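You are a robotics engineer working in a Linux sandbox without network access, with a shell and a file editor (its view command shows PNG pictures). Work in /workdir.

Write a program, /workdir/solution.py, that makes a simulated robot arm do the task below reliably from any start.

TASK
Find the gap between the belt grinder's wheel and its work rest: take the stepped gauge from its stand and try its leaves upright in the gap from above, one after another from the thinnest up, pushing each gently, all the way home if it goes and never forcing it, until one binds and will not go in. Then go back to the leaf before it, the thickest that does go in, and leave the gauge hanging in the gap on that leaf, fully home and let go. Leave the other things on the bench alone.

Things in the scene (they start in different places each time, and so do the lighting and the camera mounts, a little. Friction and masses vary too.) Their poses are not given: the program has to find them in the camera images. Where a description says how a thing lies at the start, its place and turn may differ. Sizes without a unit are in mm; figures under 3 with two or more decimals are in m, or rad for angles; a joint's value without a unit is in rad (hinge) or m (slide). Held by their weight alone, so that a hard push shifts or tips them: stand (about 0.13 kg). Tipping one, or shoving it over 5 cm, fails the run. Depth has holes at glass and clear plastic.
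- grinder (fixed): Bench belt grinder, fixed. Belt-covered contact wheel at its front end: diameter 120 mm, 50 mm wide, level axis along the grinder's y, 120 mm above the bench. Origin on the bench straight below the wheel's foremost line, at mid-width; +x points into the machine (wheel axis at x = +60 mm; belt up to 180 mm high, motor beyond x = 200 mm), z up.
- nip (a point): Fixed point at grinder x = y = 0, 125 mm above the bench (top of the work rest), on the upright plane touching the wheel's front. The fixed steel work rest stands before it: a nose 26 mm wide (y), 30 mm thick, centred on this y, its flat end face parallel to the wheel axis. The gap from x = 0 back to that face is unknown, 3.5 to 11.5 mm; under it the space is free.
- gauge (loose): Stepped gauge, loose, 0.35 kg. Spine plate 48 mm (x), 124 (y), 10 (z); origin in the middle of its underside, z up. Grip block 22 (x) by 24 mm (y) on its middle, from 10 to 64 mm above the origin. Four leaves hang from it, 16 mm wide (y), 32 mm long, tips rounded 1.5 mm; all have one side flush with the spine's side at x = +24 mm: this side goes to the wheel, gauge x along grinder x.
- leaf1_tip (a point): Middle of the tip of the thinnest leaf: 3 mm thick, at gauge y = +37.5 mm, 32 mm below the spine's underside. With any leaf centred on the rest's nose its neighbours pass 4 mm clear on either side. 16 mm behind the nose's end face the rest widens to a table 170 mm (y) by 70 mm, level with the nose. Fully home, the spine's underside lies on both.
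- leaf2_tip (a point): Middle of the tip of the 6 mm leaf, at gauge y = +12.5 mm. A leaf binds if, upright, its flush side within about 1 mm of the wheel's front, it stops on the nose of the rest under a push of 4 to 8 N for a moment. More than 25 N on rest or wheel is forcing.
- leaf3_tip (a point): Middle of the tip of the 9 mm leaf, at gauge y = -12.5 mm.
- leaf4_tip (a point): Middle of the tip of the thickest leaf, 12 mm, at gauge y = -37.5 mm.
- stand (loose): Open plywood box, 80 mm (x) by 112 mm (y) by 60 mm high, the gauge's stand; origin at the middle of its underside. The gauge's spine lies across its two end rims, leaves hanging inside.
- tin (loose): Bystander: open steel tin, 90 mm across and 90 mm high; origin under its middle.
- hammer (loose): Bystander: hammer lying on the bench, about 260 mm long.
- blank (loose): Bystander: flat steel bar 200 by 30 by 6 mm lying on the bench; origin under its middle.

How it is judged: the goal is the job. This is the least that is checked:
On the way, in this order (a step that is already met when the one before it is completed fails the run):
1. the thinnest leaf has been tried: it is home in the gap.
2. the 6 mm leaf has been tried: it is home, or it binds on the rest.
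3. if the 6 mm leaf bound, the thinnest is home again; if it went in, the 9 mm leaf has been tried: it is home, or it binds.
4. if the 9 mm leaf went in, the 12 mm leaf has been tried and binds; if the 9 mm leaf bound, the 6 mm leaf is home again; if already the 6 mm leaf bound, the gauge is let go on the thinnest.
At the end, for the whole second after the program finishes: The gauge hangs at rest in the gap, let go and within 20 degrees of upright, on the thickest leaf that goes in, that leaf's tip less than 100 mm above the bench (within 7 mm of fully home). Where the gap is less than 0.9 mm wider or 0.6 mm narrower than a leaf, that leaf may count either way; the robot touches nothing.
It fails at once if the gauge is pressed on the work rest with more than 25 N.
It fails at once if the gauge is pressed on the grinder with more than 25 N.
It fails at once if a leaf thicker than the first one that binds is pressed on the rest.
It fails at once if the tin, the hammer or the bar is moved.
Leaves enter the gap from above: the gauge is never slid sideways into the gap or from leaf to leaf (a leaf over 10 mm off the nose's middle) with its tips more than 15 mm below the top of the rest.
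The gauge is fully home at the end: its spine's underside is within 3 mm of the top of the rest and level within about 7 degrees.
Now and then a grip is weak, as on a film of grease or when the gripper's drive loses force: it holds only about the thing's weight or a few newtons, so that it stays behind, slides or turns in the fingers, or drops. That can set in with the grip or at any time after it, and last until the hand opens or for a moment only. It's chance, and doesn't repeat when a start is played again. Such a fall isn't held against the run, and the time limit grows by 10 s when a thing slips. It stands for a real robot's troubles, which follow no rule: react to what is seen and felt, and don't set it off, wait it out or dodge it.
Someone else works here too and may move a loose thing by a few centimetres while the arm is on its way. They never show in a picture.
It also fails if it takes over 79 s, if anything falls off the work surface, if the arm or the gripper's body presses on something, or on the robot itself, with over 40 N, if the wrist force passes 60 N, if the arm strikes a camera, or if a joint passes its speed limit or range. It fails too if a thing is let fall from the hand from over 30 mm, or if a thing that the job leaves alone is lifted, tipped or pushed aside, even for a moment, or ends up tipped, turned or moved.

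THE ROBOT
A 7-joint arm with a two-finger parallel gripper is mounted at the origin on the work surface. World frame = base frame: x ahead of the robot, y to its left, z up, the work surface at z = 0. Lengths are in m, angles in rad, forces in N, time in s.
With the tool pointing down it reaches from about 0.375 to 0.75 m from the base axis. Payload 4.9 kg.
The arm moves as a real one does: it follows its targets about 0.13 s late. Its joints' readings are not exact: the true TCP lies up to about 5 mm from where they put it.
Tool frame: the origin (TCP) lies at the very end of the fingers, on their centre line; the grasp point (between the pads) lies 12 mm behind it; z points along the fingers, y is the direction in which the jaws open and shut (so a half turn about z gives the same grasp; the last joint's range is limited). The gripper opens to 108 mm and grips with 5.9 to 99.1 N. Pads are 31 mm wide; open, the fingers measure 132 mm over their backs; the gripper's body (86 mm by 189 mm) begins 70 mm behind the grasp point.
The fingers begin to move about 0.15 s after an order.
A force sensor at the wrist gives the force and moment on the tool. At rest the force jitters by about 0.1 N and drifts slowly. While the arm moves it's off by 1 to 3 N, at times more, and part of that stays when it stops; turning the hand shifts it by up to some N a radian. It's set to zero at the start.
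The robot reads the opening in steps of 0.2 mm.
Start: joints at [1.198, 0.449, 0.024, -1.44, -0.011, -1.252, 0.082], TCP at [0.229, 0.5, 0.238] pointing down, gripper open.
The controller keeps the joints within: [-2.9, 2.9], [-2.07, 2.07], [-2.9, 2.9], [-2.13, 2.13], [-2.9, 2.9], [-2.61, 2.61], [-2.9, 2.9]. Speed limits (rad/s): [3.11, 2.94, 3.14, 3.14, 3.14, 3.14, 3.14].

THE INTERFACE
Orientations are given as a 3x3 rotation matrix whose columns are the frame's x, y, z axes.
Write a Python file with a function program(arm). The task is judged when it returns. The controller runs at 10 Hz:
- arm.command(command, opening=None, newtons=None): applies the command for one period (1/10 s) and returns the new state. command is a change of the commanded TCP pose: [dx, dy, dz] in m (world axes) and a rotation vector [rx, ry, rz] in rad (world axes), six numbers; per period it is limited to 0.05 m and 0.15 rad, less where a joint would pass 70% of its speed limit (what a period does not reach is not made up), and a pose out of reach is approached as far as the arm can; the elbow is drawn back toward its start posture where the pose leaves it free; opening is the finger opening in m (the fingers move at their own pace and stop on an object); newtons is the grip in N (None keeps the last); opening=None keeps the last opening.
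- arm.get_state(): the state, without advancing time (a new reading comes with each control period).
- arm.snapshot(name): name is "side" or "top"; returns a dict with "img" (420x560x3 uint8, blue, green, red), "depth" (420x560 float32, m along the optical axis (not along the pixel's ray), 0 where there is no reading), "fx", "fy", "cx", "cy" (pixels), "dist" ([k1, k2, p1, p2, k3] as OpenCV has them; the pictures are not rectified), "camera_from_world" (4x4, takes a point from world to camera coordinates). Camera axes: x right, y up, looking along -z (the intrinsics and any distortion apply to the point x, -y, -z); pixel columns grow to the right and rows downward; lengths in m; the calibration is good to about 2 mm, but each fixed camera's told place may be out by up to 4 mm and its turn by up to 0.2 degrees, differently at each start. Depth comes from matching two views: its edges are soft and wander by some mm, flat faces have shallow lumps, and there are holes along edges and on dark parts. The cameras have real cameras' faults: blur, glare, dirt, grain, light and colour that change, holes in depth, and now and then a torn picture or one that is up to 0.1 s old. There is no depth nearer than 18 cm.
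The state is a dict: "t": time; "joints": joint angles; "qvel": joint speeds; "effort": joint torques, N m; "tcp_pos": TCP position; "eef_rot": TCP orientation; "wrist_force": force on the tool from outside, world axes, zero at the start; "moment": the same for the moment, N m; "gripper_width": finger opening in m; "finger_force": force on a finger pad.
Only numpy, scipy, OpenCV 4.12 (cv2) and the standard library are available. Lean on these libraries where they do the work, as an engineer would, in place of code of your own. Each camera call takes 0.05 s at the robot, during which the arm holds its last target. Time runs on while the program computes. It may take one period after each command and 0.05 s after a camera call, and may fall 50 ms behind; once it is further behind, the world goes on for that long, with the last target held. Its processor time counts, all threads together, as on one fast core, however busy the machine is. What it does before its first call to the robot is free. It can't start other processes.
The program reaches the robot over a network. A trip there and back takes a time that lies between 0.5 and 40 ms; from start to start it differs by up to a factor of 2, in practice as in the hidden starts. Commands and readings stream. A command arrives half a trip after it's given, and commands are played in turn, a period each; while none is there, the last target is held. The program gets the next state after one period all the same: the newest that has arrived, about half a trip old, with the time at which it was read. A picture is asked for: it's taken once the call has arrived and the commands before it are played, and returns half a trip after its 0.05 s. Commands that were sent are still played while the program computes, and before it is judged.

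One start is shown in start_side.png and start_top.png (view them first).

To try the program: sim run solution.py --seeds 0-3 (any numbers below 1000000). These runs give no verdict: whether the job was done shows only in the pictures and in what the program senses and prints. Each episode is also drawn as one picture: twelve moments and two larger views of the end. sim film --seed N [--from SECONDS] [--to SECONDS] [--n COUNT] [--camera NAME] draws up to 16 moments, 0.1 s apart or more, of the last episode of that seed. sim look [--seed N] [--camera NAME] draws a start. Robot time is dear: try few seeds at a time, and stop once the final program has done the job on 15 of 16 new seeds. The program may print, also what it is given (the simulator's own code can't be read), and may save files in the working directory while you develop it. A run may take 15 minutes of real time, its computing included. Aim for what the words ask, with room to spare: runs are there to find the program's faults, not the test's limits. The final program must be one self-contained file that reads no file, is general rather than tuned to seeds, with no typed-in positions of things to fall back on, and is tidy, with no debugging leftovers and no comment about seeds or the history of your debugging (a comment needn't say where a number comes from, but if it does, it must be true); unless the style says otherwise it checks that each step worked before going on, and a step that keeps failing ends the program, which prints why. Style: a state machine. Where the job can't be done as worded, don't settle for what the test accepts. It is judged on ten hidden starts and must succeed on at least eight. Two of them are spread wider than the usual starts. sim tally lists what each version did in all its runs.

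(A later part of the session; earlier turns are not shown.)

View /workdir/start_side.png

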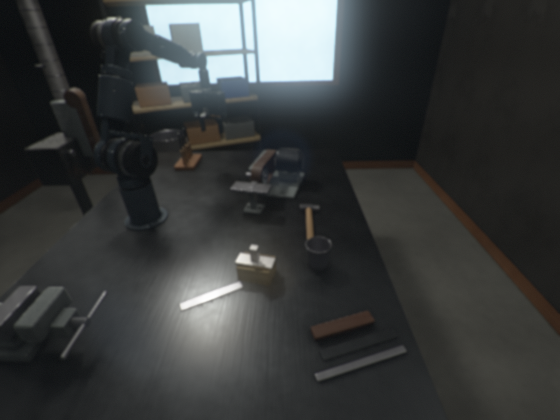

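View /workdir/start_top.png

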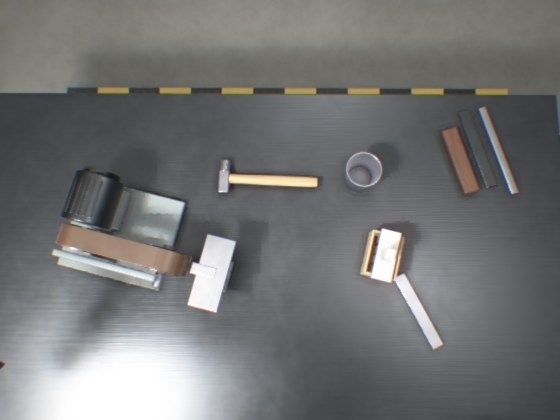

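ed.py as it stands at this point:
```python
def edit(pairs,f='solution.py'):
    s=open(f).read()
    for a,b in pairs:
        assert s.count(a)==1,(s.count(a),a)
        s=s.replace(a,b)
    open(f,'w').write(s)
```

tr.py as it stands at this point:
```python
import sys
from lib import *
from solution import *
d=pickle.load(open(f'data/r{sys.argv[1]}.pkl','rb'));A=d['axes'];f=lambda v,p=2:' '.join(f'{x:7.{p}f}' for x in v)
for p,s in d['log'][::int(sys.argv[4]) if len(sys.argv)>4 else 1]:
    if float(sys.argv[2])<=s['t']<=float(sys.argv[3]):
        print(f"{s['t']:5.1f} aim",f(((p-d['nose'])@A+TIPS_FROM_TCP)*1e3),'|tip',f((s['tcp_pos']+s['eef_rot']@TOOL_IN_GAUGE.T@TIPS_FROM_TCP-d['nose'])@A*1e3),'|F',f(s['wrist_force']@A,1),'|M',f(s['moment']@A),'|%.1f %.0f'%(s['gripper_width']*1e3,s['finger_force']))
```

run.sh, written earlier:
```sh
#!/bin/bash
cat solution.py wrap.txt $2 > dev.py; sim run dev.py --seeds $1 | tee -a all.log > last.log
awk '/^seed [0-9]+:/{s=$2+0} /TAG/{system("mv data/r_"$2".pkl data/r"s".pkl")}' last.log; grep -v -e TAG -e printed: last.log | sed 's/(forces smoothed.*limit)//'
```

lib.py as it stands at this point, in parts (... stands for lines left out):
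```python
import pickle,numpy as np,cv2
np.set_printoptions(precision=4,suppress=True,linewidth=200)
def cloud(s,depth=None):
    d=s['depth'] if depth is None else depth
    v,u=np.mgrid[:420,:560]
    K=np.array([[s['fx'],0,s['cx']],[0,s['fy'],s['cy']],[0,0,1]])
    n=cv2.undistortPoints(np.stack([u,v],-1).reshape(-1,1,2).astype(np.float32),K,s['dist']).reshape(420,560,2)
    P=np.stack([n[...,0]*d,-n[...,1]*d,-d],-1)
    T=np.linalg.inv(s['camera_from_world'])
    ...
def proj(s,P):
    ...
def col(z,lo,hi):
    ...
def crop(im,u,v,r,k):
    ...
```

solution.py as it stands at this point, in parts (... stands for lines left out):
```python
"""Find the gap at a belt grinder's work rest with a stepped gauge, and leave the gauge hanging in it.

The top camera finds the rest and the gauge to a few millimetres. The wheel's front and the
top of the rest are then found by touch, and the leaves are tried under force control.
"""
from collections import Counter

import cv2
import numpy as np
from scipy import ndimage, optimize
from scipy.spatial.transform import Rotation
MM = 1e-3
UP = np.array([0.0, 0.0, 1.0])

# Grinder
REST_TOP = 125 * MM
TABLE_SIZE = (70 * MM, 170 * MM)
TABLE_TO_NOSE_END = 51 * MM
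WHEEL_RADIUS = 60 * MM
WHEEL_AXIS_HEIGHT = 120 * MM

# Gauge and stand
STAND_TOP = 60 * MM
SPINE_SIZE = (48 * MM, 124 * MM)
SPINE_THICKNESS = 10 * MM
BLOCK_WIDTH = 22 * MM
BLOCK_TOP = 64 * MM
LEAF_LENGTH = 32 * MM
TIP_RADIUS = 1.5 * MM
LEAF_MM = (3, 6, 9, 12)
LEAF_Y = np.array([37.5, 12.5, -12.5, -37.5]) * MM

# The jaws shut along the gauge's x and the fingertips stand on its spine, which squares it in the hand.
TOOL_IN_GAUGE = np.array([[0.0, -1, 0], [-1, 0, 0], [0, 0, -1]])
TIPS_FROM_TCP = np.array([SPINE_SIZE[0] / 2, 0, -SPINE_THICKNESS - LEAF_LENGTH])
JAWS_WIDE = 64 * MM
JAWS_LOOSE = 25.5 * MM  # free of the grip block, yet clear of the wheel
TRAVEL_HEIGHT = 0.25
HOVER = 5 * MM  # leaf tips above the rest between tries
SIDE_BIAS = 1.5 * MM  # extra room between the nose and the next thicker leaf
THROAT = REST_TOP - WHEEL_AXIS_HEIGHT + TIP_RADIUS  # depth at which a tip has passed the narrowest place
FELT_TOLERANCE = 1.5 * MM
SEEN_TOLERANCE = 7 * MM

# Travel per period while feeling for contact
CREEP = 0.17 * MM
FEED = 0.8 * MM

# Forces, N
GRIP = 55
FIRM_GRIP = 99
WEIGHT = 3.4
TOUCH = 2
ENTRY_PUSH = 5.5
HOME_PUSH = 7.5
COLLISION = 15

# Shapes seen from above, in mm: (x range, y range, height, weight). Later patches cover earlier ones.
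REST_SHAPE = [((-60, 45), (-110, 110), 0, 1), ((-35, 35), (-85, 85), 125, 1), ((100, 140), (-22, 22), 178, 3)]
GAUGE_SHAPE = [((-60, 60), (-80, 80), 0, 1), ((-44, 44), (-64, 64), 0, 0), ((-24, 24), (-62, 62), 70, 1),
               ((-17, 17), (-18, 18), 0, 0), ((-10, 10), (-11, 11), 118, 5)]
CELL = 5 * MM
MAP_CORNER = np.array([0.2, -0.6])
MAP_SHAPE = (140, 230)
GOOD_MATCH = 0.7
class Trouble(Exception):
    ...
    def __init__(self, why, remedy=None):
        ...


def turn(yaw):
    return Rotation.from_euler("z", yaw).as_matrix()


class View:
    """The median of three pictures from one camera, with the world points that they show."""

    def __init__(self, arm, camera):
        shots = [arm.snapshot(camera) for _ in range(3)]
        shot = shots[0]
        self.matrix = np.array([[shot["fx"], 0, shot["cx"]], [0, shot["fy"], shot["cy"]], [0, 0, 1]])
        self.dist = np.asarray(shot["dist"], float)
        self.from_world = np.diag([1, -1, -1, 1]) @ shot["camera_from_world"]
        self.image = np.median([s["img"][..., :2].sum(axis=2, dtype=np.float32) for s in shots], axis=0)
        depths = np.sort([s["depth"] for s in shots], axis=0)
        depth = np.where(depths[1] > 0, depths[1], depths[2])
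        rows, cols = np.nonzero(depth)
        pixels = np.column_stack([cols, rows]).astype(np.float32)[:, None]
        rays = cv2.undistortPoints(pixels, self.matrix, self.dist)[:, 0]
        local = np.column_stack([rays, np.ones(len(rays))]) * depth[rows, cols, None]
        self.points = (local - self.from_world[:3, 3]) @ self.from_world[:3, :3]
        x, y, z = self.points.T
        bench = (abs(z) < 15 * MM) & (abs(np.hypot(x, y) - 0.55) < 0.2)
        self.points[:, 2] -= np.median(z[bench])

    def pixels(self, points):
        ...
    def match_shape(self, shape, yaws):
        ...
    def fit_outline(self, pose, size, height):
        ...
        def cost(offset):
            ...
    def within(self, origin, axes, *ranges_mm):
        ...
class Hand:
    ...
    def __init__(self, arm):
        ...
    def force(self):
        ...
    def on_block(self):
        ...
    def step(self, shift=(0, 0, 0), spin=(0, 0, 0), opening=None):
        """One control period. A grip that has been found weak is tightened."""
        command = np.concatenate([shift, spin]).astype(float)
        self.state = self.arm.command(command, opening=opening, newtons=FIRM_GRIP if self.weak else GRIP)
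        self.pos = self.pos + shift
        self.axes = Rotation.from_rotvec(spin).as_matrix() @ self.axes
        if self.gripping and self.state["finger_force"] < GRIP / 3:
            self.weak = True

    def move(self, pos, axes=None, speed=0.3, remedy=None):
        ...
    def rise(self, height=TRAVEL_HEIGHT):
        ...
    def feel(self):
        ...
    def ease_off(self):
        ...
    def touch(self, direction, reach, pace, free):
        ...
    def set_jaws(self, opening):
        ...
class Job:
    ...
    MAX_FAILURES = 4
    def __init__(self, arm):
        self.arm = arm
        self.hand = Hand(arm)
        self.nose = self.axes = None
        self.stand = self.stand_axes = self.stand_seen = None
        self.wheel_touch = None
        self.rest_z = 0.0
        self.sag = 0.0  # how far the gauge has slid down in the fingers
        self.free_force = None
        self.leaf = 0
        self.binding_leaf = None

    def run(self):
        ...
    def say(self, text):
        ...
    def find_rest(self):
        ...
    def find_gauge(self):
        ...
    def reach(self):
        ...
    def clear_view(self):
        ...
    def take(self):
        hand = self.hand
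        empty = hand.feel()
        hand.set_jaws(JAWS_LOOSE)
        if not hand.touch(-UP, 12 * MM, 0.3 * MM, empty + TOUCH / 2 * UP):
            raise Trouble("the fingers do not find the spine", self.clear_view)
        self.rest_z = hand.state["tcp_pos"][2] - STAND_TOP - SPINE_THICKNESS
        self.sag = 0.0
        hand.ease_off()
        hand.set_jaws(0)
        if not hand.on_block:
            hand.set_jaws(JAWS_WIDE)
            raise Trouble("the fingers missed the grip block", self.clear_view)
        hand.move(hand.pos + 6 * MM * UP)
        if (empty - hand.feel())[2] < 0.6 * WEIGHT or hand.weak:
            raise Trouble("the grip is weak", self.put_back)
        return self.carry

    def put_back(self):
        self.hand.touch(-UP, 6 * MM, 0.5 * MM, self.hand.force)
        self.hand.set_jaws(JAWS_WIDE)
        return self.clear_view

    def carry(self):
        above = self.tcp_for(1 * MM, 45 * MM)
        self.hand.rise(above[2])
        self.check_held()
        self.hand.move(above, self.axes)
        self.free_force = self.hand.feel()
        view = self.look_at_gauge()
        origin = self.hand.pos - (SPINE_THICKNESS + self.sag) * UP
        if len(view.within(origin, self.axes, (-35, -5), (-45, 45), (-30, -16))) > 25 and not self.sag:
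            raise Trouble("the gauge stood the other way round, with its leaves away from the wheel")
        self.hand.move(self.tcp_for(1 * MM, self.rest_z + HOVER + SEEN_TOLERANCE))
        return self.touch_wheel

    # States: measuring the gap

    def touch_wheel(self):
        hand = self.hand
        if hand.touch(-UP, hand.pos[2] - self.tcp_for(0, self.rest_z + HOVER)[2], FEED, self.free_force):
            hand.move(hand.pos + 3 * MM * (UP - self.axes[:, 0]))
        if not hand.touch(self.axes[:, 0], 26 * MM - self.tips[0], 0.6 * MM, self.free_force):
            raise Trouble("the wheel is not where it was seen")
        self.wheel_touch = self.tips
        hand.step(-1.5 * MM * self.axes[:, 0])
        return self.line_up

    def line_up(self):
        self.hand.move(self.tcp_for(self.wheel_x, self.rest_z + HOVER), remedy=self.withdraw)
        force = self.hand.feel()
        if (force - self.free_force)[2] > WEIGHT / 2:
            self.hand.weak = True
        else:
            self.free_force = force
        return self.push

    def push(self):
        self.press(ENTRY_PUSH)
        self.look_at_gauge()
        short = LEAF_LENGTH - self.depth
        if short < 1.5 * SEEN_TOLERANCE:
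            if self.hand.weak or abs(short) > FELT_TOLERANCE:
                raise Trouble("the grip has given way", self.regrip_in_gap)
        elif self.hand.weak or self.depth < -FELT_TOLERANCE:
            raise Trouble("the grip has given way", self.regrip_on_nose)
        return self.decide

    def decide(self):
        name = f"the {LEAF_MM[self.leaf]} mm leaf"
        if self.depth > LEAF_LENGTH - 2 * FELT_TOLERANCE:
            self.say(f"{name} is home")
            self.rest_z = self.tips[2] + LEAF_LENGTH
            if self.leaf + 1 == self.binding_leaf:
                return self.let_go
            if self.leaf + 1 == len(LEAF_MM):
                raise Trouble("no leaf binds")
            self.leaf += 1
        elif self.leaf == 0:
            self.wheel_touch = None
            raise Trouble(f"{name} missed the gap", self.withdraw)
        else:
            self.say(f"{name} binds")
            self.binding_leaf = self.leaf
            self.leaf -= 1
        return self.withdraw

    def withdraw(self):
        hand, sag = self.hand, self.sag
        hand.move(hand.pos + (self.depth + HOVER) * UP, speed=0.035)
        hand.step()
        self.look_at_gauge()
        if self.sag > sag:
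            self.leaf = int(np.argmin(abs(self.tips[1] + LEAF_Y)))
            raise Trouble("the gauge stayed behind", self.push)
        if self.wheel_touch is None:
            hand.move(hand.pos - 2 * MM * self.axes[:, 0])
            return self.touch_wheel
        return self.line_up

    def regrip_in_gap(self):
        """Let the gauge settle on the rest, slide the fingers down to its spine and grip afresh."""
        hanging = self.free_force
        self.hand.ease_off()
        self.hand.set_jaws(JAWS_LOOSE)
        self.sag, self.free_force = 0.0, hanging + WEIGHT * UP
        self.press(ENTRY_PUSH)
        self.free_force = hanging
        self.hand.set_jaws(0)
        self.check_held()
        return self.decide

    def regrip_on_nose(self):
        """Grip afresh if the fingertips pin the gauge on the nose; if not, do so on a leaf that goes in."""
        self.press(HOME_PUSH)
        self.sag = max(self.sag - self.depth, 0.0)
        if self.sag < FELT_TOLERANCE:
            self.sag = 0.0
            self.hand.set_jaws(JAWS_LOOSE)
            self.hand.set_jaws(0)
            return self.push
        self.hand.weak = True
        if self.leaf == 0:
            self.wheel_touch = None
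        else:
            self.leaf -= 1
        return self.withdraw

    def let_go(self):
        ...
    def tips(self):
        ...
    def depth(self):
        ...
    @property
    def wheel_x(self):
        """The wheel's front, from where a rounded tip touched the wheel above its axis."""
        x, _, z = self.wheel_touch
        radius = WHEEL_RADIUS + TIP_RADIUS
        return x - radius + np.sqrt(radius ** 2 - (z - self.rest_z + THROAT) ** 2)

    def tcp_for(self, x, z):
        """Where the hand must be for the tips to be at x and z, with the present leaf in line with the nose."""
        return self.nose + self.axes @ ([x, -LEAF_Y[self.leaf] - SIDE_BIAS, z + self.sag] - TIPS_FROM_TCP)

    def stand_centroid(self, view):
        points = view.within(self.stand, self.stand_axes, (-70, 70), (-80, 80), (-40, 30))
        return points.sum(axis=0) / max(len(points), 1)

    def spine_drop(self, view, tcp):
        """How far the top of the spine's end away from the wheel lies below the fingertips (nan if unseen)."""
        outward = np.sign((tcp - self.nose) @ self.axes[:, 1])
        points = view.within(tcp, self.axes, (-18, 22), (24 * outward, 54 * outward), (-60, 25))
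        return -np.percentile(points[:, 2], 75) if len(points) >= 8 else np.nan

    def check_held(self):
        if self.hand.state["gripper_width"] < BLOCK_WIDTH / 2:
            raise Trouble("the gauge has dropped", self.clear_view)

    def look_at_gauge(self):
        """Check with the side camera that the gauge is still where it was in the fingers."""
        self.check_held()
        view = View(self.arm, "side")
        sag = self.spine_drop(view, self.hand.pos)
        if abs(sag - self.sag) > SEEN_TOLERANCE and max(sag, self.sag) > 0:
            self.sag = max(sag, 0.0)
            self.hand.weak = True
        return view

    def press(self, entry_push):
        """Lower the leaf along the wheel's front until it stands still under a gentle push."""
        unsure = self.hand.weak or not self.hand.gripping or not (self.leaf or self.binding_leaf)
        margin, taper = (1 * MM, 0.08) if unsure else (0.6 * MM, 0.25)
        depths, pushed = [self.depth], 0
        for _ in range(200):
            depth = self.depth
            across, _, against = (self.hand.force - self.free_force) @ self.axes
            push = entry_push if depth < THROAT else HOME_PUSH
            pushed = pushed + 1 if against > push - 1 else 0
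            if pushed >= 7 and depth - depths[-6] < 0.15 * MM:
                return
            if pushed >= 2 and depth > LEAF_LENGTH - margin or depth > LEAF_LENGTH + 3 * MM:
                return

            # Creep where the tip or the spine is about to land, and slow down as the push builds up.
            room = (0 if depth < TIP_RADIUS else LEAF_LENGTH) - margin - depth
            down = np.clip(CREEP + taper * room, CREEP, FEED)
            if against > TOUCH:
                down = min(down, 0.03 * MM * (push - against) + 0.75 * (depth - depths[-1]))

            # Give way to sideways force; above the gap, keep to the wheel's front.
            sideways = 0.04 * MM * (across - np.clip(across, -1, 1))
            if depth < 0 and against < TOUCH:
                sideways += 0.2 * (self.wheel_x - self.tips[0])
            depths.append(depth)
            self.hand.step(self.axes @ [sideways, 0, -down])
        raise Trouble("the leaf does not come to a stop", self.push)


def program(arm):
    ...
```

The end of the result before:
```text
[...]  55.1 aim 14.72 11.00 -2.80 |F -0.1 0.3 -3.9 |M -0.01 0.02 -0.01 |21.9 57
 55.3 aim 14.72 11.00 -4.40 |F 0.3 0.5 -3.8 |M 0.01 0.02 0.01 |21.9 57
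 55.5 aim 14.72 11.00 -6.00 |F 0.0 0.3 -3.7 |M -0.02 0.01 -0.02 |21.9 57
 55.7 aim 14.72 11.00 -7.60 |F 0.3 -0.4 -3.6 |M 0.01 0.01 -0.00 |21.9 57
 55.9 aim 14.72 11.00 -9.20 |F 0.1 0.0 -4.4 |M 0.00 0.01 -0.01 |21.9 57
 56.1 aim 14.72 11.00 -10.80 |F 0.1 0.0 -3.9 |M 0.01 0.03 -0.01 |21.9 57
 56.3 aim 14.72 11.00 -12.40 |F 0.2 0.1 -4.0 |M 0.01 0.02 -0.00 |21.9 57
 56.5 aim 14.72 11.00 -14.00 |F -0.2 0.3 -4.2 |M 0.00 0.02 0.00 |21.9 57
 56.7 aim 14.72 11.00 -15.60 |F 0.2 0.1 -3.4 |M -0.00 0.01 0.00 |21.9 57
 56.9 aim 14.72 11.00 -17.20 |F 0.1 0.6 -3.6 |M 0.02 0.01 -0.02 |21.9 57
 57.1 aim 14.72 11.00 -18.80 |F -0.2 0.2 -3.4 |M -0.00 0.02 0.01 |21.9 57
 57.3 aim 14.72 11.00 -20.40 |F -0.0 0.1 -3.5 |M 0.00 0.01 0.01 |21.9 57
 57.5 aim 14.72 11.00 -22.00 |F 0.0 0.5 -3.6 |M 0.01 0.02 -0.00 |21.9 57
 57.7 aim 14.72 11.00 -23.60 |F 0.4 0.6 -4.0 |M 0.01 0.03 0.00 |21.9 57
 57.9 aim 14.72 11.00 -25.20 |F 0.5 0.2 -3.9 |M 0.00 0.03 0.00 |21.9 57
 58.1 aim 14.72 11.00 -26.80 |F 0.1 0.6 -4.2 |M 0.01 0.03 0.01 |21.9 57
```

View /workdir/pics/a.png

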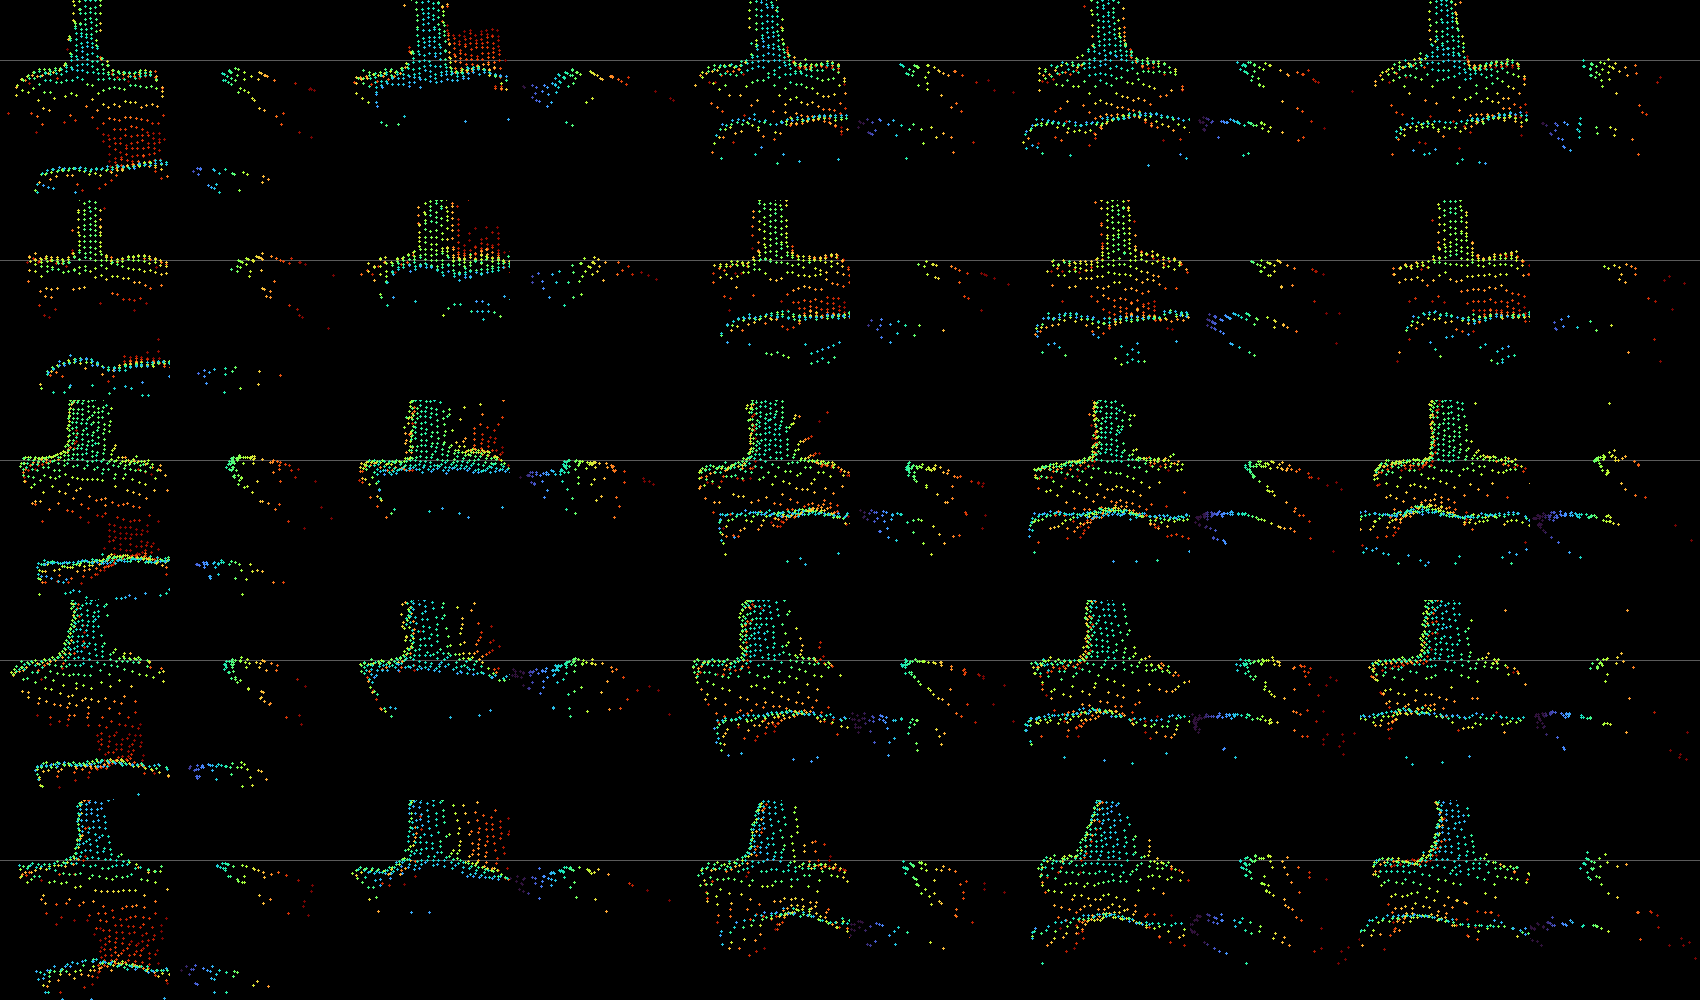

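```bash
cd /workdir; python3 - <<'E'
from ed import edit
s=open('solution.py').read()
def between(a,b): return s[s.index(a):s.index(b)]
edit([
("< GRIP / 3","< 0.75 * GRIP"),
("The wheel's front and the\ntop of the rest are then found by touch, and the leaves","The wheel's front and side\nand the top of the rest are then found by touch, and the leaves"),
("WHEEL_RADIUS = 60 * MM\n","WHEEL_RADIUS = 60 * MM\nWHEEL_WIDTH = 50 * MM\n"),
("LEAF_LENGTH = 32 * MM\n","LEAF_LENGTH = 32 * MM\nLEAF_WIDTH = 16 * MM\n"),
("HOVER = 5 * MM","HOVER = 7 * MM"),("SIDE_BIAS = 1.5 * MM","SIDE_BIAS = 1 * MM"),("SEEN_TOLERANCE = 7 * MM","SEEN_TOLERANCE = 6.5 * MM"),
("CREEP = 0.17 * MM\n","CREEP = 0.14 * MM\nSEEK = 0.6 * MM\n"),("HOME_PUSH = 7.5","HOME_PUSH = 9"),
('''"""The median of three pictures from one camera, with the world points that they show."""

    def __init__(self, arm, camera):
        shots = [arm.snapshot(camera) for _ in range(3)]''','''"""The median of a few pictures from one camera, with the world points that they show."""

    def __init__(self, arm, camera, count=3):
        shots = [arm.snapshot(camera) for _ in range(count)]'''),
("np.where(depths[1] > 0, depths[1], depths[2])","np.where(depths[count // 2] > 0, depths[count // 2], depths[-1])"),
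("        self.wheel_touch = None\n        self.rest_z = 0.0\n","        self.wheel_touch = None\n        self.nose_y = None\n        self.rest_z = None\n"),
("        self.leaf = 0\n        self.binding_leaf","        self.leaf = 0\n        self.fitting_leaf = None\n        self.binding_leaf"),
("        empty = hand.feel()\n        hand.set_jaws(JAWS_LOOSE)\n","        hand.set_jaws(JAWS_LOOSE)\n        empty = hand.force\n"),
(between("    def put_back","    def carry"),'''    def put_back(self):
        hand = self.hand
        hand.touch(-UP, 5 * MM, SEEK, hand.force)
        hand.set_jaws(JAWS_WIDE)
        hand.move(hand.pos + 2 * MM * UP)
        return self.take

'''),
("self.rest_z + HOVER + SEEN_TOLERANCE))","self.rest_z + HOVER + 3 * MM))"),
(between("    def touch_wheel","    def line_up"),'''    def touch_wheel(self):
        """Find the wheel's front with the leaf tips, just above the rest."""
        hand, forward = self.hand, self.axes[:, 0]
        if hand.touch(-UP, hand.pos[2] - self.tcp_for(0, self.rest_z + HOVER)[2], FEED, self.free_force):
            hand.move(hand.pos + 3 * MM * (UP - forward))
            hand.feel()
        if not hand.touch(forward, 26 * MM - self.tips[0], SEEK, self.free_force):
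            raise Trouble("the wheel is not where it was seen")
        self.wheel_touch = self.tips
        hand.step(-2 * MM * forward)
        return self.touch_wheel_side

    def touch_wheel_side(self):
        """Find the middle of wheel and nose by touching the wheel's side with the thinnest leaf's edge."""
        hand, forward, across = self.hand, self.axes[:, 0], self.axes[:, 1]
        contact_y = -(WHEEL_WIDTH + LEAF_WIDTH) / 2 - LEAF_Y[0]
        hand.move(self.tcp_for(self.wheel_x, self.rest_z + HOVER, contact_y + (self.nose_y or 0) - 7 * MM))
        hand.move(hand.pos + 6 * MM * forward)
        if not hand.touch(across, 20 * MM, SEEK, self.free_force):
            raise Trouble("the wheel's side is not where it was seen")
        self.nose_y = self.tips[1] - contact_y
        hand.step(-3 * MM * across)
        hand.move(hand.pos - 6 * MM * forward)
        return self.check_hanging

'''),
(between("    def push(","    def regrip_in_gap"),'''    def push(self):
        self.press(ENTRY_PUSH)
        if abs(self.depth - LEAF_LENGTH) > FELT_TOLERANCE:
            self.look_at_gauge()
        if self.depth > THROAT + 4 * MM:
            if self.hand.weak or abs(self.depth - LEAF_LENGTH) > FELT_TOLERANCE:
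                raise Trouble("the gauge has slipped or is not fully home", self.regrip_in_gap)
        elif self.hand.weak or self.depth < -FELT_TOLERANCE:
            raise Trouble("the gauge has slipped", self.regrip_on_nose)
        return self.decide

    def decide(self):
        name = f"the {LEAF_MM[self.leaf]} mm leaf"
        if abs(self.tips[1] + LEAF_Y[self.leaf] - self.nose_y) > LEAF_WIDTH / 2:
            return self.withdraw  # after a regrip, with the leaf that is due still to be tried
        if self.depth > LEAF_LENGTH - FELT_TOLERANCE:
            self.say(f"{name} is home")
            self.fitting_leaf = self.leaf
            self.rest_z = self.tips[2] + LEAF_LENGTH
            if self.leaf + 1 == self.binding_leaf:
                return self.let_go
            if self.leaf + 1 == len(LEAF_MM):
                raise Trouble("no leaf binds")
            self.leaf += 1
        elif self.leaf == 0:
            self.shifted = True
            raise Trouble(f"{name} missed the gap", self.withdraw)
        else:
            self.say(f"{name} binds")
            self.binding_leaf = self.leaf
            self.leaf = self.fitting_leaf = self.leaf - 1
        return self.withdraw

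    def withdraw(self):
        self.hand.move(self.hand.pos + (self.depth + HOVER) * UP, speed=0.04)
        self.hand.step()
        return self.check_hanging

    def check_hanging(self):
        """The tips must be clear of the rest before the gauge moves sideways."""
        self.look_at_gauge()
        if self.depth > LEAF_LENGTH / 2:
            raise Trouble("the gauge stayed behind", self.push)
        if self.depth > -FELT_TOLERANCE:
            raise Trouble("the gauge has slid down", self.push)
        if self.shifted:
            self.shifted = False
            self.hand.move(self.tcp_for(self.wheel_x - 1 * MM, self.rest_z + HOVER, self.tips[1]))
            return self.touch_wheel
        return self.line_up

'''.replace('''        if self.depth > LEAF_LENGTH / 2:
            raise Trouble("the gauge stayed behind", self.push)
''','').replace("has slid down","has slid down in the fingers")),
("        self.free_force = None\n","        self.shifted = False  # the gauge has moved in the fingers since it touched the wheel\n        self.free_force = None\n"),
("        hanging = self.free_force\n","        hanging = self.free_force\n        self.shifted = self.sag > 0 or abs(self.depth - LEAF_LENGTH) > FELT_TOLERANCE\n"),
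('''        self.hand.weak = True
        if self.leaf == 0:
            self.wheel_touch = None
        else:
            self.leaf -= 1
''','''        self.hand.weak = True
        self.shifted = self.fitting_leaf is None
        self.leaf = self.fitting_leaf or 0
'''),
(between("    def tcp_for","    def stand_centroid"),'''    def tcp_for(self, x, z, y=None):
        """Where the hand must be to put the tips at a place; by default, the present leaf lines up with the nose."""
        if y is None:
            y = self.nose_y - LEAF_Y[self.leaf] - SIDE_BIAS
        return self.nose + self.axes @ ([x, y, z + self.sag] - TIPS_FROM_TCP)

'''),
(between("    def spine_drop","    def check_held"),'''    def spine_drop(self, view, tcp):
        """How far the spine's top is seen below the fingertips, with the rest's table as datum (nan if unseen)."""
        table = view.within(self.nose, self.axes, (-78, -45), (-70, 70), (-12, 12))
        if len(table) < 15:
            return np.nan
        datum = np.median(table[:, 2])
        _, y, z = view.within(tcp + datum * UP, self.axes, (-25, 28), (-54, 54), (-60, 10)).T
        ends = z[(abs(y) > 28 * MM) & (tcp[2] + z > REST_TOP + 4 * MM)]
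        return -np.percentile(ends, 80) if len(ends) >= 15 else np.nan

'''),
(between("    def look_at_gauge","    def press"),'''    def look_at_gauge(self):
        """Check with the side camera that the gauge is where it was in the fingers; look closer if it isn't."""
        self.check_held()
        for count in (1, 3):
            view = View(self.arm, "side", count)
            sag = self.spine_drop(view, self.hand.pos)
            if np.isnan(sag) or abs(max(sag, 0) - self.sag) < SEEN_TOLERANCE:
                return view
        self.sag = max(sag, 0.0)
        self.hand.weak = True
        return view

'''),
("not (self.leaf or self.binding_leaf)","self.fitting_leaf is None"),
("(1 * MM, 0.08) if unsure else (0.6 * MM, 0.25)","(0.6 * MM, 0.09) if unsure else (0.5 * MM, 0.22)"),
(between("            pushed = pushed + 1","            # Give way"),'''            pushed = pushed + 1 if against > entry_push - 1.2 else 0
            if pushed >= 2 and depth > LEAF_LENGTH - margin or depth > LEAF_LENGTH + 3 * MM:
                return
            if pushed >= 8 and abs(against - push) < 2 and depth - depths[-6] < 0.15 * MM:
                return

            # Creep where the tip or the spine is about to land, and slow down as the push builds up.
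            room = (0 if depth < 1 * MM else LEAF_LENGTH) - margin - depth
            down = np.clip(CREEP + taper * room, CREEP, FEED)
            if against > push:
                down = 0.06 * MM * (push - against)
            elif against > TOUCH:
                down = min(down, 0.03 * MM * (push - against) + 0.75 * (depth - depths[-1]))

'''),
("self.nose_y = None","self.nose_y = 0.0"),("(self.nose_y or 0)","self.nose_y"),
])
edit([("-58.5-y/MM)","-58.5-y/MM+s.nose_y/MM)")],'probe.txt')
edit([("print('DBG drops',","print('DBG nose_y %.1f'%(s.nose_y/MM),'drops',"),("(round(r['t'],1),round(r['finger_force'])) for p,r in s.arm.log if r['gripper_width']<.0225 and abs(r['finger_force']-GRIP)>5]","(round(r['t'],1),round(r['finger_force'])) for (p,r),(_,q) in zip(s.arm.log[1:],s.arm.log) if max(r['gripper_width'],q['gripper_width'])<.0225 and abs(r['finger_force']-q['finger_force'])>8]"),("ff[:4],ff[-2:]","ff[:10]")],'wrap.txt')
E
./run.sh 12-14 probe.txt;./run.sh 8 probe.txt
```

```text
seed 12: stopped at 79.00 s: out of time (79.0 s, 1.07 s of it while the program computed)
  peaks : {'wrist_N': 19.73, 'joint_speed': 0.25}
    DBG flip 0 restz 1.51
    DBG depth 32.04 x-wheel -0.40 n 81 F [-0.6  0.5  6.8] max [2.3 0.7 6.8]
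     31.2 s  the 3 mm leaf is home
    DBG depth 32.13 x-wheel -0.38 n 67 F [-0.7  1.   8.1] max [2.2 1.  8.1]
     39.9 s  the 6 mm leaf is home
     62.0 s  push: the leaf does not come to a stop
seed 13: ran (70.98 s, 1.12 s of it while the program computed)
  peaks : {'wrist_N': 6.9, 'joint_speed': 0.22}
    DBG flip 1 restz 1.69
    DBG depth 31.58 x-wheel -0.14 n 79 F [-0.8  1.   6.4] max [1.6 1.  6.4]
     29.3 s  the 3 mm leaf is home
    DBG depth 32.06 x-wheel -0.31 n 68 F [-0.   1.8  7.3] max [2.1 1.8 7.3]
     38.1 s  the 6 mm leaf is home
    DBG depth 32.11 x-wheel -0.19 n 68 F [-0.7  1.   7.5] max [1.6 1.  7.5]
     47.0 s  the 9 mm leaf is home
    DBG depth 0.66 x-wheel 0.31 n 27 F [ 2.2 -0.3  6.8] max [2.2 1.2 7.5]
     51.6 s  the 12 mm leaf binds
    DBG depth 31.99 x-wheel -0.22 n 67 F [-0.4  0.9  8.6] max [0.7 0.9 8.6]
     59.8 s  the 9 mm leaf is home
    DBG TRUTH gap 10.73 ex 1.83  yerr(+ = thick side nearer) 0.08 True True dyaw -0.04
    DBG nose_y 2.1 drops [0.3 3.2 2.5 2.9 0.7 1.5 4.4]
    END 69.2
seed 14: ran (66.93 s, 1.15 s of it while the program computed)
  peaks : {'wrist_N': 11.05, 'joint_speed': 0.22}
    DBG flip 2 restz 1.82
    DBG depth 27.96 x-wheel -0.11 n 74 F [-0.   0.5 10.8] max [ 0.6  1.5 11.9]
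     28.1 s  push: the gauge has slipped or is not fully home
    DBG depth 32.30 x-wheel -0.00 n 23 F [0.2 1.7 7.1] max [0.7 1.7 7.1]
     31.4 s  the 3 mm leaf is home
    DBG depth 31.84 x-wheel -0.50 n 64 F [0.6 0.2 6.4] max [2.3 0.8 6.4]
     44.4 s  the 6 mm leaf is home
    DBG depth 0.12 x-wheel -0.05 n 24 F [-0.1 -0.4  5.7] max [0.3 1.1 8.6]
     48.8 s  the 9 mm leaf binds
    DBG depth 31.98 x-wheel -0.52 n 65 F [-0.2  1.2  7.9] max [2.7 1.2 7.9]
     56.7 s  the 6 mm leaf is home
    DBG TRUTH gap 6.70 ex 0.12  yerr(+ = thick side nearer) 0.07 True True dyaw 0.04
    DBG nose_y 1.9 drops [ 5.9  3.6 -1.1  0.5  0.4  1.3  0.2  2.2]
    DBG ff 4 [(12.3, 24), (12.4, 99), (28.5, 55), (28.6, 12)]
    END 65.0667
seed 12 drawn, picture: /workdir/pics/film_34_12.png
seed 13 drawn, picture: /workdir/pics/film_34_13.png
seed 14 drawn, picture: /workdir/pics/film_34_14.png
3 run
seed 8: ran (51.85 s, 1.12 s of it while the program computed)
  peaks : {'wrist_N': 8.58, 'joint_speed': 0.23}
    DBG flip 1 restz 1.32
    DBG depth 31.59 x-wheel -0.22 n 79 F [-0.4  1.9  8.9] max [1.8 1.9 8.9]
     29.6 s  the 3 mm leaf is home
    DBG depth 0.40 x-wheel 0.07 n 27 F [ 1.  -0.6  5.6] max [1.  1.4 8.5]
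     34.3 s  the 6 mm leaf binds
    DBG depth 31.99 x-wheel -0.27 n 66 F [-1.1  1.8  7.8] max [2.1 1.8 7.8]
     42.4 s  the 3 mm leaf is home
    DBG TRUTH gap 4.99 ex 4.95  yerr(+ = thick side nearer) 0.12 True True dyaw 0.81
    DBG nose_y 0.4 drops [ 2.6  3.4  0.1 -1.1  0. ]
    END 50.0667
seed 8 drawn, picture: /workdir/pics/film_35_8.png
1 run
```

```bash
cd /workdir; python3 - <<'E'
from ed import edit
edit([("s.log.append((s.p,r));return r","s.log.append((s.p,r))\n        if r['t']>TMAX:raise Trouble('DEV TIMEOUT')\n        return r"),("import pickle\n","import pickle\nTMAX=77.5\n")],'wrap.txt')
E
echo "TMAX=52" > p3.txt; ./run.sh 12 p3.txt; python3 tr.py 12 42.5 50 | tr -s ' '
```

```text
seed 12: ran (53.81 s, 1.09 s of it while the program computed)
  peaks : {'wrist_N': 13.53, 'joint_speed': 0.25}
    DBG flip 1 restz 1.52
    DBG depth 32.02 x-wheel -0.26 n 81 F [-1.3  0.8  6.6] max [1.8 0.8 6.6]
     31.1 s  the 3 mm leaf is home
    DBG depth 32.14 x-wheel -0.27 n 67 F [-0.8  0.9  7.7] max [2.  0.9 7.7]
     39.8 s  the 6 mm leaf is home
     51.9 s  giving up in push: DEV TIMEOUT
    DBG nose_y 5.7 drops [ 0.5  0.7 -3.  -3.2]
    END 52.0333
seed 12 drawn, picture: /workdir/pics/film_36_12.png
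1 run
 42.5 aim 10.96 17.24 3.56 |tip 11.08 17.03 5.21 |F 0.3 1.1 -3.2 |M -0.04 0.00 0.02 |21.9 55
 42.6 aim 10.94 17.24 2.76 |tip 11.11 17.05 4.40 |F -0.1 0.8 -3.1 |M -0.04 -0.00 0.03 |21.9 55
 42.7 aim 10.92 17.24 2.06 |tip 11.11 17.07 3.61 |F -0.4 0.7 -3.0 |M -0.03 -0.00 0.03 |21.9 55
 42.8 aim 10.90 17.24 1.54 |tip 11.10 17.11 2.86 |F 0.0 0.3 -3.1 |M -0.04 0.00 0.02 |21.9 55
 42.9 aim 10.88 17.24 1.18 |tip 11.07 17.10 2.26 |F -0.2 0.5 -3.4 |M -0.02 0.01 0.01 |21.9 55
 43.0 aim 10.87 17.24 0.95 |tip 11.07 17.10 1.83 |F -0.2 0.2 -3.6 |M -0.01 0.01 0.01 |21.9 55
 43.1 aim 10.85 17.24 0.81 |tip 11.05 17.11 1.55 |F -0.1 0.3 -3.5 |M -0.01 0.03 0.02 |21.9 55
 43.2 aim 10.85 17.24 0.67 |tip 11.06 17.09 1.38 |F 0.0 0.4 -3.4 |M -0.03 0.05 0.02 |21.9 55
 43.3 aim 10.83 17.24 0.53 |tip 11.03 17.08 1.25 |F -0.1 0.5 -3.6 |M -0.04 0.01 -0.00 |21.9 55
 43.4 aim 10.83 17.24 0.39 |tip 11.06 17.10 1.10 |F -0.2 0.5 -3.5 |M -0.03 0.02 0.02 |21.9 55
 43.5 aim 10.83 17.24 0.25 |tip 11.04 17.08 0.95 |F 0.0 0.3 -3.5 |M -0.01 0.03 0.02 |21.9 55
 43.6 aim 10.83 17.24 0.11 |tip 11.12 17.06 0.83 |F 0.2 0.5 -2.8 |M -0.02 -0.05 0.02 |21.9 55
 43.7 aim 10.83 17.24 -0.03 |tip 11.19 17.04 0.73 |F 0.5 0.4 -2.3 |M -0.01 -0.12 0.02 |21.9 55
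 43.8 aim 10.83 17.24 -0.17 |tip 11.25 17.03 0.60 |F 0.6 0.4 -2.4 |M -0.02 -0.18 0.03 |21.9 55
 43.9 aim 10.83 17.24 -0.31 |tip 11.29 17.02 0.47 |F 1.0 0.4 -2.3 |M -0.04 -0.30 0.04 |21.9 55
 44.0 aim 10.83 17.24 -0.45 |tip 11.35 17.00 0.35 |F 1.5 0.5 -1.9 |M -0.03 -0.40 0.03 |21.9 55
 44.1 aim 10.85 17.24 -1.25 |tip 11.42 16.97 0.21 |F 1.8 0.2 -1.3 |M -0.01 -0.51 0.05 |21.9 55
 44.2 aim 10.88 17.24 -2.05 |tip 11.48 16.90 -0.22 |F 1.9 0.6 1.4 |M 0.02 -0.60 0.16 |21.9 55
 44.3 aim 10.92 17.24 -2.40 |tip 11.51 16.80 -0.76 |F 1.9 0.9 3.3 |M 0.08 -0.63 0.36 |21.9 55
 44.4 aim 10.95 17.24 -2.35 |tip 11.50 16.78 -1.35 |F 1.7 0.6 5.0 |M -0.00 -0.72 0.46 |21.9 55
 44.5 aim 10.98 17.24 -2.19 |tip 11.49 16.78 -1.52 |F 1.9 0.7 5.8 |M -0.01 -0.71 0.50 |21.9 55
 44.6 aim 11.01 17.24 -1.99 |tip 11.50 16.78 -1.51 |F 2.2 0.3 4.9 |M -0.10 -0.74 0.49 |21.9 55
 44.7 aim 11.06 17.24 -1.84 |tip 11.51 16.79 -1.51 |F 2.4 -0.1 4.2 |M -0.21 -0.76 0.49 |21.9 55
 44.8 aim 11.11 17.24 -1.73 |tip 11.50 16.81 -1.50 |F 2.5 -0.7 3.5 |M -0.28 -0.80 0.48 |21.9 55
 44.9 aim 11.17 17.24 -1.66 |tip 11.50 16.82 -1.50 |F 3.3 -1.7 2.3 |M -0.57 -0.97 0.49 |21.9 55
 45.0 aim 11.26 17.24 -1.66 |tip 11.52 16.86 -1.47 |F 3.6 -2.8 -2.5 |M -0.84 -0.98 0.47 |21.9 55
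 45.1 aim 11.36 17.24 -2.46 |tip 11.50 16.86 -1.48 |F 3.4 -3.2 -1.6 |M -0.90 -0.92 0.47 |21.9 55
 45.2 aim 11.46 17.24 -3.26 |tip 11.50 16.83 -1.52 |F 2.5 -1.7 6.5 |M -0.56 -0.85 0.50 |21.9 56
 45.3 aim 11.51 17.24 -3.02 |tip 11.49 16.93 -1.82 |F 1.9 -0.8 7.2 |M -0.51 -0.73 0.55 |21.9 56
 45.4 aim 11.55 17.24 -2.73 |tip 11.49 16.98 -1.99 |F 2.1 -1.3 7.7 |M -0.55 -0.73 0.56 |21.9 56
 45.5 aim 11.59 17.24 -2.41 |tip 11.49 16.97 -1.98 |F 2.3 -1.7 6.7 |M -0.65 -0.77 0.55 |21.9 56
 45.6 aim 11.64 17.24 -2.15 |tip 11.52 16.97 -1.96 |F 1.9 -1.6 4.5 |M -0.61 -0.64 0.55 |21.9 56
 45.7 aim 11.67 17.24 -2.02 |tip 11.53 16.99 -1.94 |F 1.9 -2.7 0.7 |M -0.85 -0.61 0.55 |21.9 55
 45.8 aim 11.70 17.24 -2.05 |tip 11.55 17.01 -1.92 |F 1.9 -3.7 -2.4 |M -1.08 -0.56 0.55 |21.9 55
 45.9 aim 11.74 17.24 -2.85 |tip 11.56 17.02 -1.90 |F 2.0 -4.3 -3.6 |M -1.21 -0.48 0.53 |21.9 55
 46.0 aim 11.77 17.24 -3.65 |tip 11.53 17.03 -1.95 |F 1.0 -3.4 3.3 |M -1.07 -0.41 0.53 |21.9 56
 46.1 aim 11.77 17.24 -3.59 |tip 11.55 17.00 -2.06 |F -0.7 -1.6 8.8 |M -0.60 -0.08 0.56 |21.9 56
 46.2 aim 11.77 17.24 -3.21 |tip 11.55 17.02 -2.17 |F -1.0 -1.2 9.1 |M -0.53 -0.04 0.59 |21.9 56
 46.3 aim 11.77 17.24 -2.80 |tip 11.54 17.03 -2.16 |F -0.6 -1.5 8.1 |M -0.60 -0.08 0.60 |21.9 56
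 46.4 aim 11.77 17.24 -2.46 |tip 11.54 17.04 -2.16 |F -0.4 -1.6 7.5 |M -0.63 -0.11 0.60 |21.9 56
 46.5 aim 11.77 17.24 -2.15 |tip 11.56 17.04 -2.15 |F 0.1 -2.7 3.7 |M -0.85 -0.18 0.58 |21.9 56
 46.6 aim 11.77 17.24 -2.08 |tip 11.57 17.05 -2.12 |F 0.1 -3.7 0.3 |M -1.10 -0.16 0.56 |21.9 56
 46.7 aim 11.77 17.24 -2.12 |tip 11.58 17.08 -2.11 |F -0.0 -4.4 -1.7 |M -1.27 -0.11 0.56 |21.9 56
 46.8 aim 11.77 17.24 -2.92 |tip 11.60 17.08 -2.10 |F 0.0 -4.8 -2.5 |M -1.35 -0.05 0.55 |21.9 56
 46.9 aim 11.77 17.24 -3.72 |tip 11.59 17.09 -2.11 |F -0.3 -4.1 -1.8 |M -1.25 0.06 0.56 |21.9 56
 47.0 aim 11.77 17.24 -4.52 |tip 11.57 17.02 -2.16 |F -2.5 -1.4 9.0 |M -0.58 0.43 0.60 |21.9 56
 47.1 aim 11.71 17.24 -4.12 |tip 11.57 17.06 -2.47 |F -2.4 -0.7 10.8 |M -0.40 0.48 0.64 |21.9 56
 47.2 aim 11.65 17.24 -3.61 |tip 11.58 17.09 -2.62 |F -2.4 -0.9 9.4 |M -0.47 0.44 0.63 |21.9 56
 47.3 aim 11.59 17.24 -3.19 |tip 11.57 17.08 -2.61 |F -2.1 -0.9 8.8 |M -0.48 0.38 0.66 |21.9 56
 47.4 aim 11.55 17.24 -2.80 |tip 11.56 17.10 -2.61 |F -1.3 -1.4 8.0 |M -0.66 0.20 0.65 |21.9 56
 47.5 aim 11.53 17.24 -2.47 |tip 11.55 17.11 -2.59 |F -0.6 -2.6 4.8 |M -0.88 0.02 0.63 |21.9 56
 47.6 aim 11.53 17.24 -2.32 |tip 11.56 17.13 -2.57 |F -0.2 -3.8 0.3 |M -1.14 -0.03 0.63 |21.9 56
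 47.7 aim 11.53 17.24 -2.36 |tip 11.60 17.14 -2.53 |F 0.4 -4.7 -4.2 |M -1.40 -0.10 0.63 |21.9 56
 47.8 aim 11.53 17.24 -3.16 |tip 11.58 17.15 -2.52 |F 0.3 -4.8 -5.0 |M -1.41 -0.09 0.62 |21.9 56
 47.9 aim 11.53 17.24 -3.96 |tip 11.61 17.15 -2.53 |F -0.4 -4.6 -4.2 |M -1.37 0.08 0.61 |21.9 56
 48.0 aim 11.53 17.24 -4.76 |tip 11.58 17.12 -2.57 |F -1.3 -2.0 4.8 |M -0.76 0.29 0.64 |21.9 56
 48.1 aim 11.52 17.24 -4.62 |tip 11.56 17.08 -2.68 |F -2.8 -0.1 12.2 |M -0.30 0.45 0.66 |21.9 56
 48.2 aim 11.44 17.24 -4.03 |tip 11.57 17.09 -2.79 |F -2.4 -0.2 11.2 |M -0.33 0.43 0.67 |21.9 56
 48.3 aim 11.39 17.24 -3.50 |tip 11.55 17.08 -2.79 |F -2.1 -0.3 10.9 |M -0.34 0.37 0.66 |21.9 56
 48.4 aim 11.34 17.24 -2.99 |tip 11.54 17.11 -2.80 |F -1.3 -1.2 9.7 |M -0.56 0.15 0.67 |21.9 56
 48.5 aim 11.32 17.24 -2.55 |tip 11.56 17.13 -2.76 |F -0.4 -2.7 4.3 |M -0.90 0.00 0.66 |21.9 56
 48.6 aim 11.32 17.24 -2.43 |tip 11.57 17.16 -2.74 |F 0.7 -4.0 -1.6 |M -1.20 -0.16 0.66 |21.9 56
 48.7 aim 11.32 17.24 -3.23 |tip 11.57 17.17 -2.71 |F 1.0 -4.8 -5.0 |M -1.37 -0.24 0.65 |21.9 56
 48.8 aim 11.32 17.24 -4.03 |tip 11.59 17.17 -2.69 |F 0.7 -4.9 -4.7 |M -1.39 -0.17 0.63 |21.9 56
 48.9 aim 11.32 17.24 -4.83 |tip 11.58 17.13 -2.73 |F -0.9 -2.6 2.6 |M -0.90 0.19 0.65 |21.9 56
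 49.0 aim 11.32 17.24 -4.82 |tip 11.53 17.08 -2.82 |F -1.6 0.2 12.4 |M -0.25 0.27 0.68 |21.9 56
 49.1 aim 11.30 17.24 -4.22 |tip 11.54 17.08 -2.90 |F -1.7 0.1 12.7 |M -0.24 0.27 0.70 |21.9 56
 49.2 aim 11.27 17.24 -3.60 |tip 11.54 17.10 -2.90 |F -1.9 0.0 12.3 |M -0.26 0.26 0.70 |21.9 56
 49.3 aim 11.23 17.24 -3.01 |tip 11.54 17.11 -2.89 |F -0.9 -1.4 10.5 |M -0.56 0.03 0.69 |21.9 56
 49.4 aim 11.23 17.24 -2.52 |tip 11.55 17.13 -2.85 |F 0.6 -2.8 2.9 |M -0.88 -0.19 0.67 |21.9 56
 49.5 aim 11.23 17.24 -2.49 |tip 11.56 17.15 -2.81 |F 1.9 -4.1 -4.6 |M -1.26 -0.39 0.66 |21.9 55
 49.6 aim 11.26 17.24 -3.29 |tip 11.59 17.16 -2.79 |F 2.2 -4.8 -7.0 |M -1.37 -0.46 0.67 |21.9 55
 49.7 aim 11.31 17.24 -4.09 |tip 11.58 17.17 -2.78 |F 1.9 -4.5 -6.4 |M -1.36 -0.36 0.66 |21.9 56
 49.8 aim 11.35 17.24 -4.89 |tip 11.56 17.14 -2.82 |F -0.4 -2.9 1.7 |M -0.91 0.10 0.67 |21.9 56
 49.9 aim 11.35 17.24 -4.94 |tip 11.54 17.09 -2.89 |F -1.7 0.1 13.1 |M -0.24 0.24 0.71 |21.9 56
```

```bash
cd /workdir; python3 - <<'E'
from ed import edit
s=open('solution.py').read()
def between(a,b): return s[s.index(a):s.index(b)]
edit([("HOME_PUSH = 9","HOME_PUSH = 7.8"),
("depths, pushed = [self.depth], 0","depths, pushed, down = [self.depth], 0, SEEK"),
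("range(200)","range(150)"),
("abs(against - push) < 2 and depth","against < push + 2.3 and depth"),
(between("            down = np.clip(CREEP + taper","            # Give way"),'''            pace = min(np.clip(CREEP + taper * room, CREEP, FEED), max(down, 0) + CREEP)
            per_newton = 0.025 * MM if depth < 1 * MM else 0.09 * MM
            if against > push + 2:
                down = 0.015 * MM * (push - against)
            elif against > 1.3:
                down = np.clip(per_newton * (push - against), 0, pace)
            else:
                down = pace

'''),
])
E
./run.sh 12; ./run.sh 7; ./run.sh 15-18
```

```text
seed 12: ran (24.29 s, 0.92 s of it while the program computed)
  peaks : {'wrist_N': 11.0, 'joint_speed': 0.25}
    DBG flip 0 restz 1.53
     22.5 s  giving up in touch_wheel_side: the wheel's side is not where it was seen
    DBG nose_y 0.0 drops [2.3]
    END 22.5167
seed 12 drawn, picture: /workdir/pics/film_37_12.png
1 run
seed 7: ran (79.39 s, 1.31 s of it while the program computed)
  peaks : {'wrist_N': 12.74, 'joint_speed': 0.22}
    DBG flip 1 restz 1.25
    DBG depth 31.43 x-wheel -0.04 n 79 F [-1.   1.2  8.2] max [1.  1.2 8.2]
     30.1 s  the 3 mm leaf is home
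    DBG depth 32.05 x-wheel -0.04 n 67 F [-1.3  1.3  6.9] max [1.3 1.3 6.9]
     38.9 s  the 6 mm leaf is home
     56.0 s  push: the leaf does not come to a stop
    DBG depth 27.62 x-wheel 0.27 n 45 F [-0.7  0.7  7.6] max [1.5 0.7 7.8]
     60.4 s  push: the gauge has slipped or is not fully home
    DBG depth 32.35 x-wheel 0.33 n 23 F [-0.3  1.9  7.7] max [0.7 1.9 7.7]
     63.7 s  the 9 mm leaf is home
    DBG depth 0.12 x-wheel 0.02 n 27 F [-0.3  1.3  7. ] max [ 0.6  2.2 10. ]
     73.3 s  the 12 mm leaf binds
     77.4 s  giving up in push: DEV TIMEOUT
    DBG nose_y 1.1 drops [ 3.6 -0.4  0.6  6.2 -4.3  0.9  0.6 -0.2  2.3]
    DBG ff 1 [(60.9, 15)]
    END 77.525
seed 7 drawn, picture: /workdir/pics/film_38_7.png
1 run
seed 15: ran (55.12 s, 1.1 s of it while the program computed)
  peaks : {'wrist_N': 8.1, 'joint_speed': 0.24}
    DBG flip 0 restz 1.34
    DBG depth 31.60 x-wheel -0.17 n 80 F [-0.9  1.3  7.6] max [1.6 1.3 7.6]
     28.9 s  the 3 mm leaf is home
    DBG depth 32.06 x-wheel -0.31 n 68 F [-0.7  2.   9.9] max [1.7 2.  9.9]
     37.7 s  the 6 mm leaf is home
    DBG depth 0.25 x-wheel -0.02 n 30 F [0.1 0.1 7.7] max [0.6 1.6 9.3]
     42.7 s  the 9 mm leaf binds
    DBG depth 31.99 x-wheel -0.69 n 67 F [-0.4  2.1  8.7] max [3.4 2.1 8.7]
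     50.8 s  the 6 mm leaf is home
     53.0 s  done: the gap takes 6 mm but not 9 mm
    DBG nose_y 2.1 drops [3.6 3.7 3.5 4.4 0.8 1.5 2.2]
    DBG ff 1 [(51.1, 0)]
    END 53.3083
seed 16: ran (69.3 s, 1.53 s of it while the program computed)
  peaks : {'wrist_N': 12.46, 'joint_speed': 0.28}
    DBG flip 2 restz 1.71
    DBG depth 35.09 x-wheel -2.29 n 105 F [-0.3  0.1  0. ] max [5.2 0.8 2.2]
     35.2 s  push: the gauge has slipped or is not fully home
    DBG depth 31.87 x-wheel -2.23 n 19 F [-0.4  1.5  7.1] max [0.4 1.5 7.1]
     38.4 s  the 3 mm leaf is home
    DBG depth 32.02 x-wheel -0.27 n 68 F [-0.6  1.9  6.9] max [2.3 1.9 6.9]
     51.1 s  the 6 mm leaf is home
    DBG depth 0.11 x-wheel 0.02 n 32 F [-0.3  0.6  7.7] max [0.6 2.2 9.7]
     56.3 s  the 9 mm leaf binds
    DBG depth 32.00 x-wheel -0.30 n 68 F [-0.2  1.5  7.2] max [1.2 1.5 7.2]
     64.9 s  the 6 mm leaf is home
     67.1 s  done: the gap takes 6 mm but not 9 mm
    DBG nose_y 6.1 drops [ 8.1  7.   3.8 -6.5 -1.7  2.1  4.5  5.8  5.4  6.9  4.2  nan]
    DBG ff 4 [(15.6, 99), (35.9, 60), (36.0, 20), (65.2, 22)]
    END 67.45
seed 17: ran (73.33 s, 1.17 s of it while the program computed)
  peaks : {'wrist_N': 9.94, 'joint_speed': 0.22}
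    DBG flip 0 restz 1.78
    DBG depth 27.48 x-wheel -0.05 n 84 F [ 0.5  1.2 10. ] max [ 0.6  1.9 10.8]
     30.1 s  push: the gauge has slipped or is not fully home
    DBG depth 32.10 x-wheel 0.05 n 22 F [0.4 1.6 6.4] max [0.4 1.6 6.4]
     33.2 s  the 3 mm leaf is home
    DBG depth 32.02 x-wheel -0.37 n 69 F [-0.5  1.5  7.2] max [2.2 1.5 7.2]
     46.6 s  the 6 mm leaf is home
    DBG depth 32.06 x-wheel -0.10 n 69 F [-1.3  2.   7.3] max [1.6 2.  7.3]
     55.5 s  the 9 mm leaf is home
    DBG depth 0.16 x-wheel -0.04 n 33 F [0.2 0.7 7.3] max [0.7 2.2 8.8]
     60.9 s  the 12 mm leaf binds
    DBG depth 31.99 x-wheel -0.08 n 68 F [-0.7  1.7  8. ] max [0.7 1.7 8. ]
     69.0 s  the 9 mm leaf is home
     71.2 s  done: the gap takes 9 mm but not 12 mm
    DBG nose_y 1.8 drops [ 2.7  3.6  1.5 -2.3 -2.1  1.6 -0.8 -4.9 -3.1  2.2]
    DBG ff 3 [(13.9, 23), (14.0, 99), (30.4, 55)]
    END 71.55
seed 18: ran (46.8 s, 1.27 s of it while the program computed)
  peaks : {'wrist_N': 14.14, 'joint_speed': 0.26}
    DBG flip 0 restz 1.37
    DBG depth 31.44 x-wheel -0.14 n 79 F [-1.5  1.   7. ] max [1.6 1.  7. ]
     28.9 s  the 3 mm leaf is home
    DBG depth 0.17 x-wheel -0.02 n 33 F [0.1 0.2 6.9] max [0.5 1.7 9.4]
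     34.3 s  the 6 mm leaf binds
    DBG depth 31.98 x-wheel -0.32 n 67 F [-1.2  0.8  6.7] max [1.2 0.8 6.7]
     42.5 s  the 3 mm leaf is home
     44.7 s  done: the gap takes 3 mm but not 6 mm
    DBG nose_y 2.5 drops [0.5 1.9 3.6 3.9 3.6 0.2]
    DBG ff 1 [(42.8, 0)]
    END 44.9917
seed 15 drawn, picture: /workdir/pics/film_42_15.png
seed 16 drawn, picture: /workdir/pics/film_42_16.png
seed 17 drawn, picture: /workdir/pics/film_42_17.png
seed 18 drawn, picture: /workdir/pics/film_42_18.png
4 run
```

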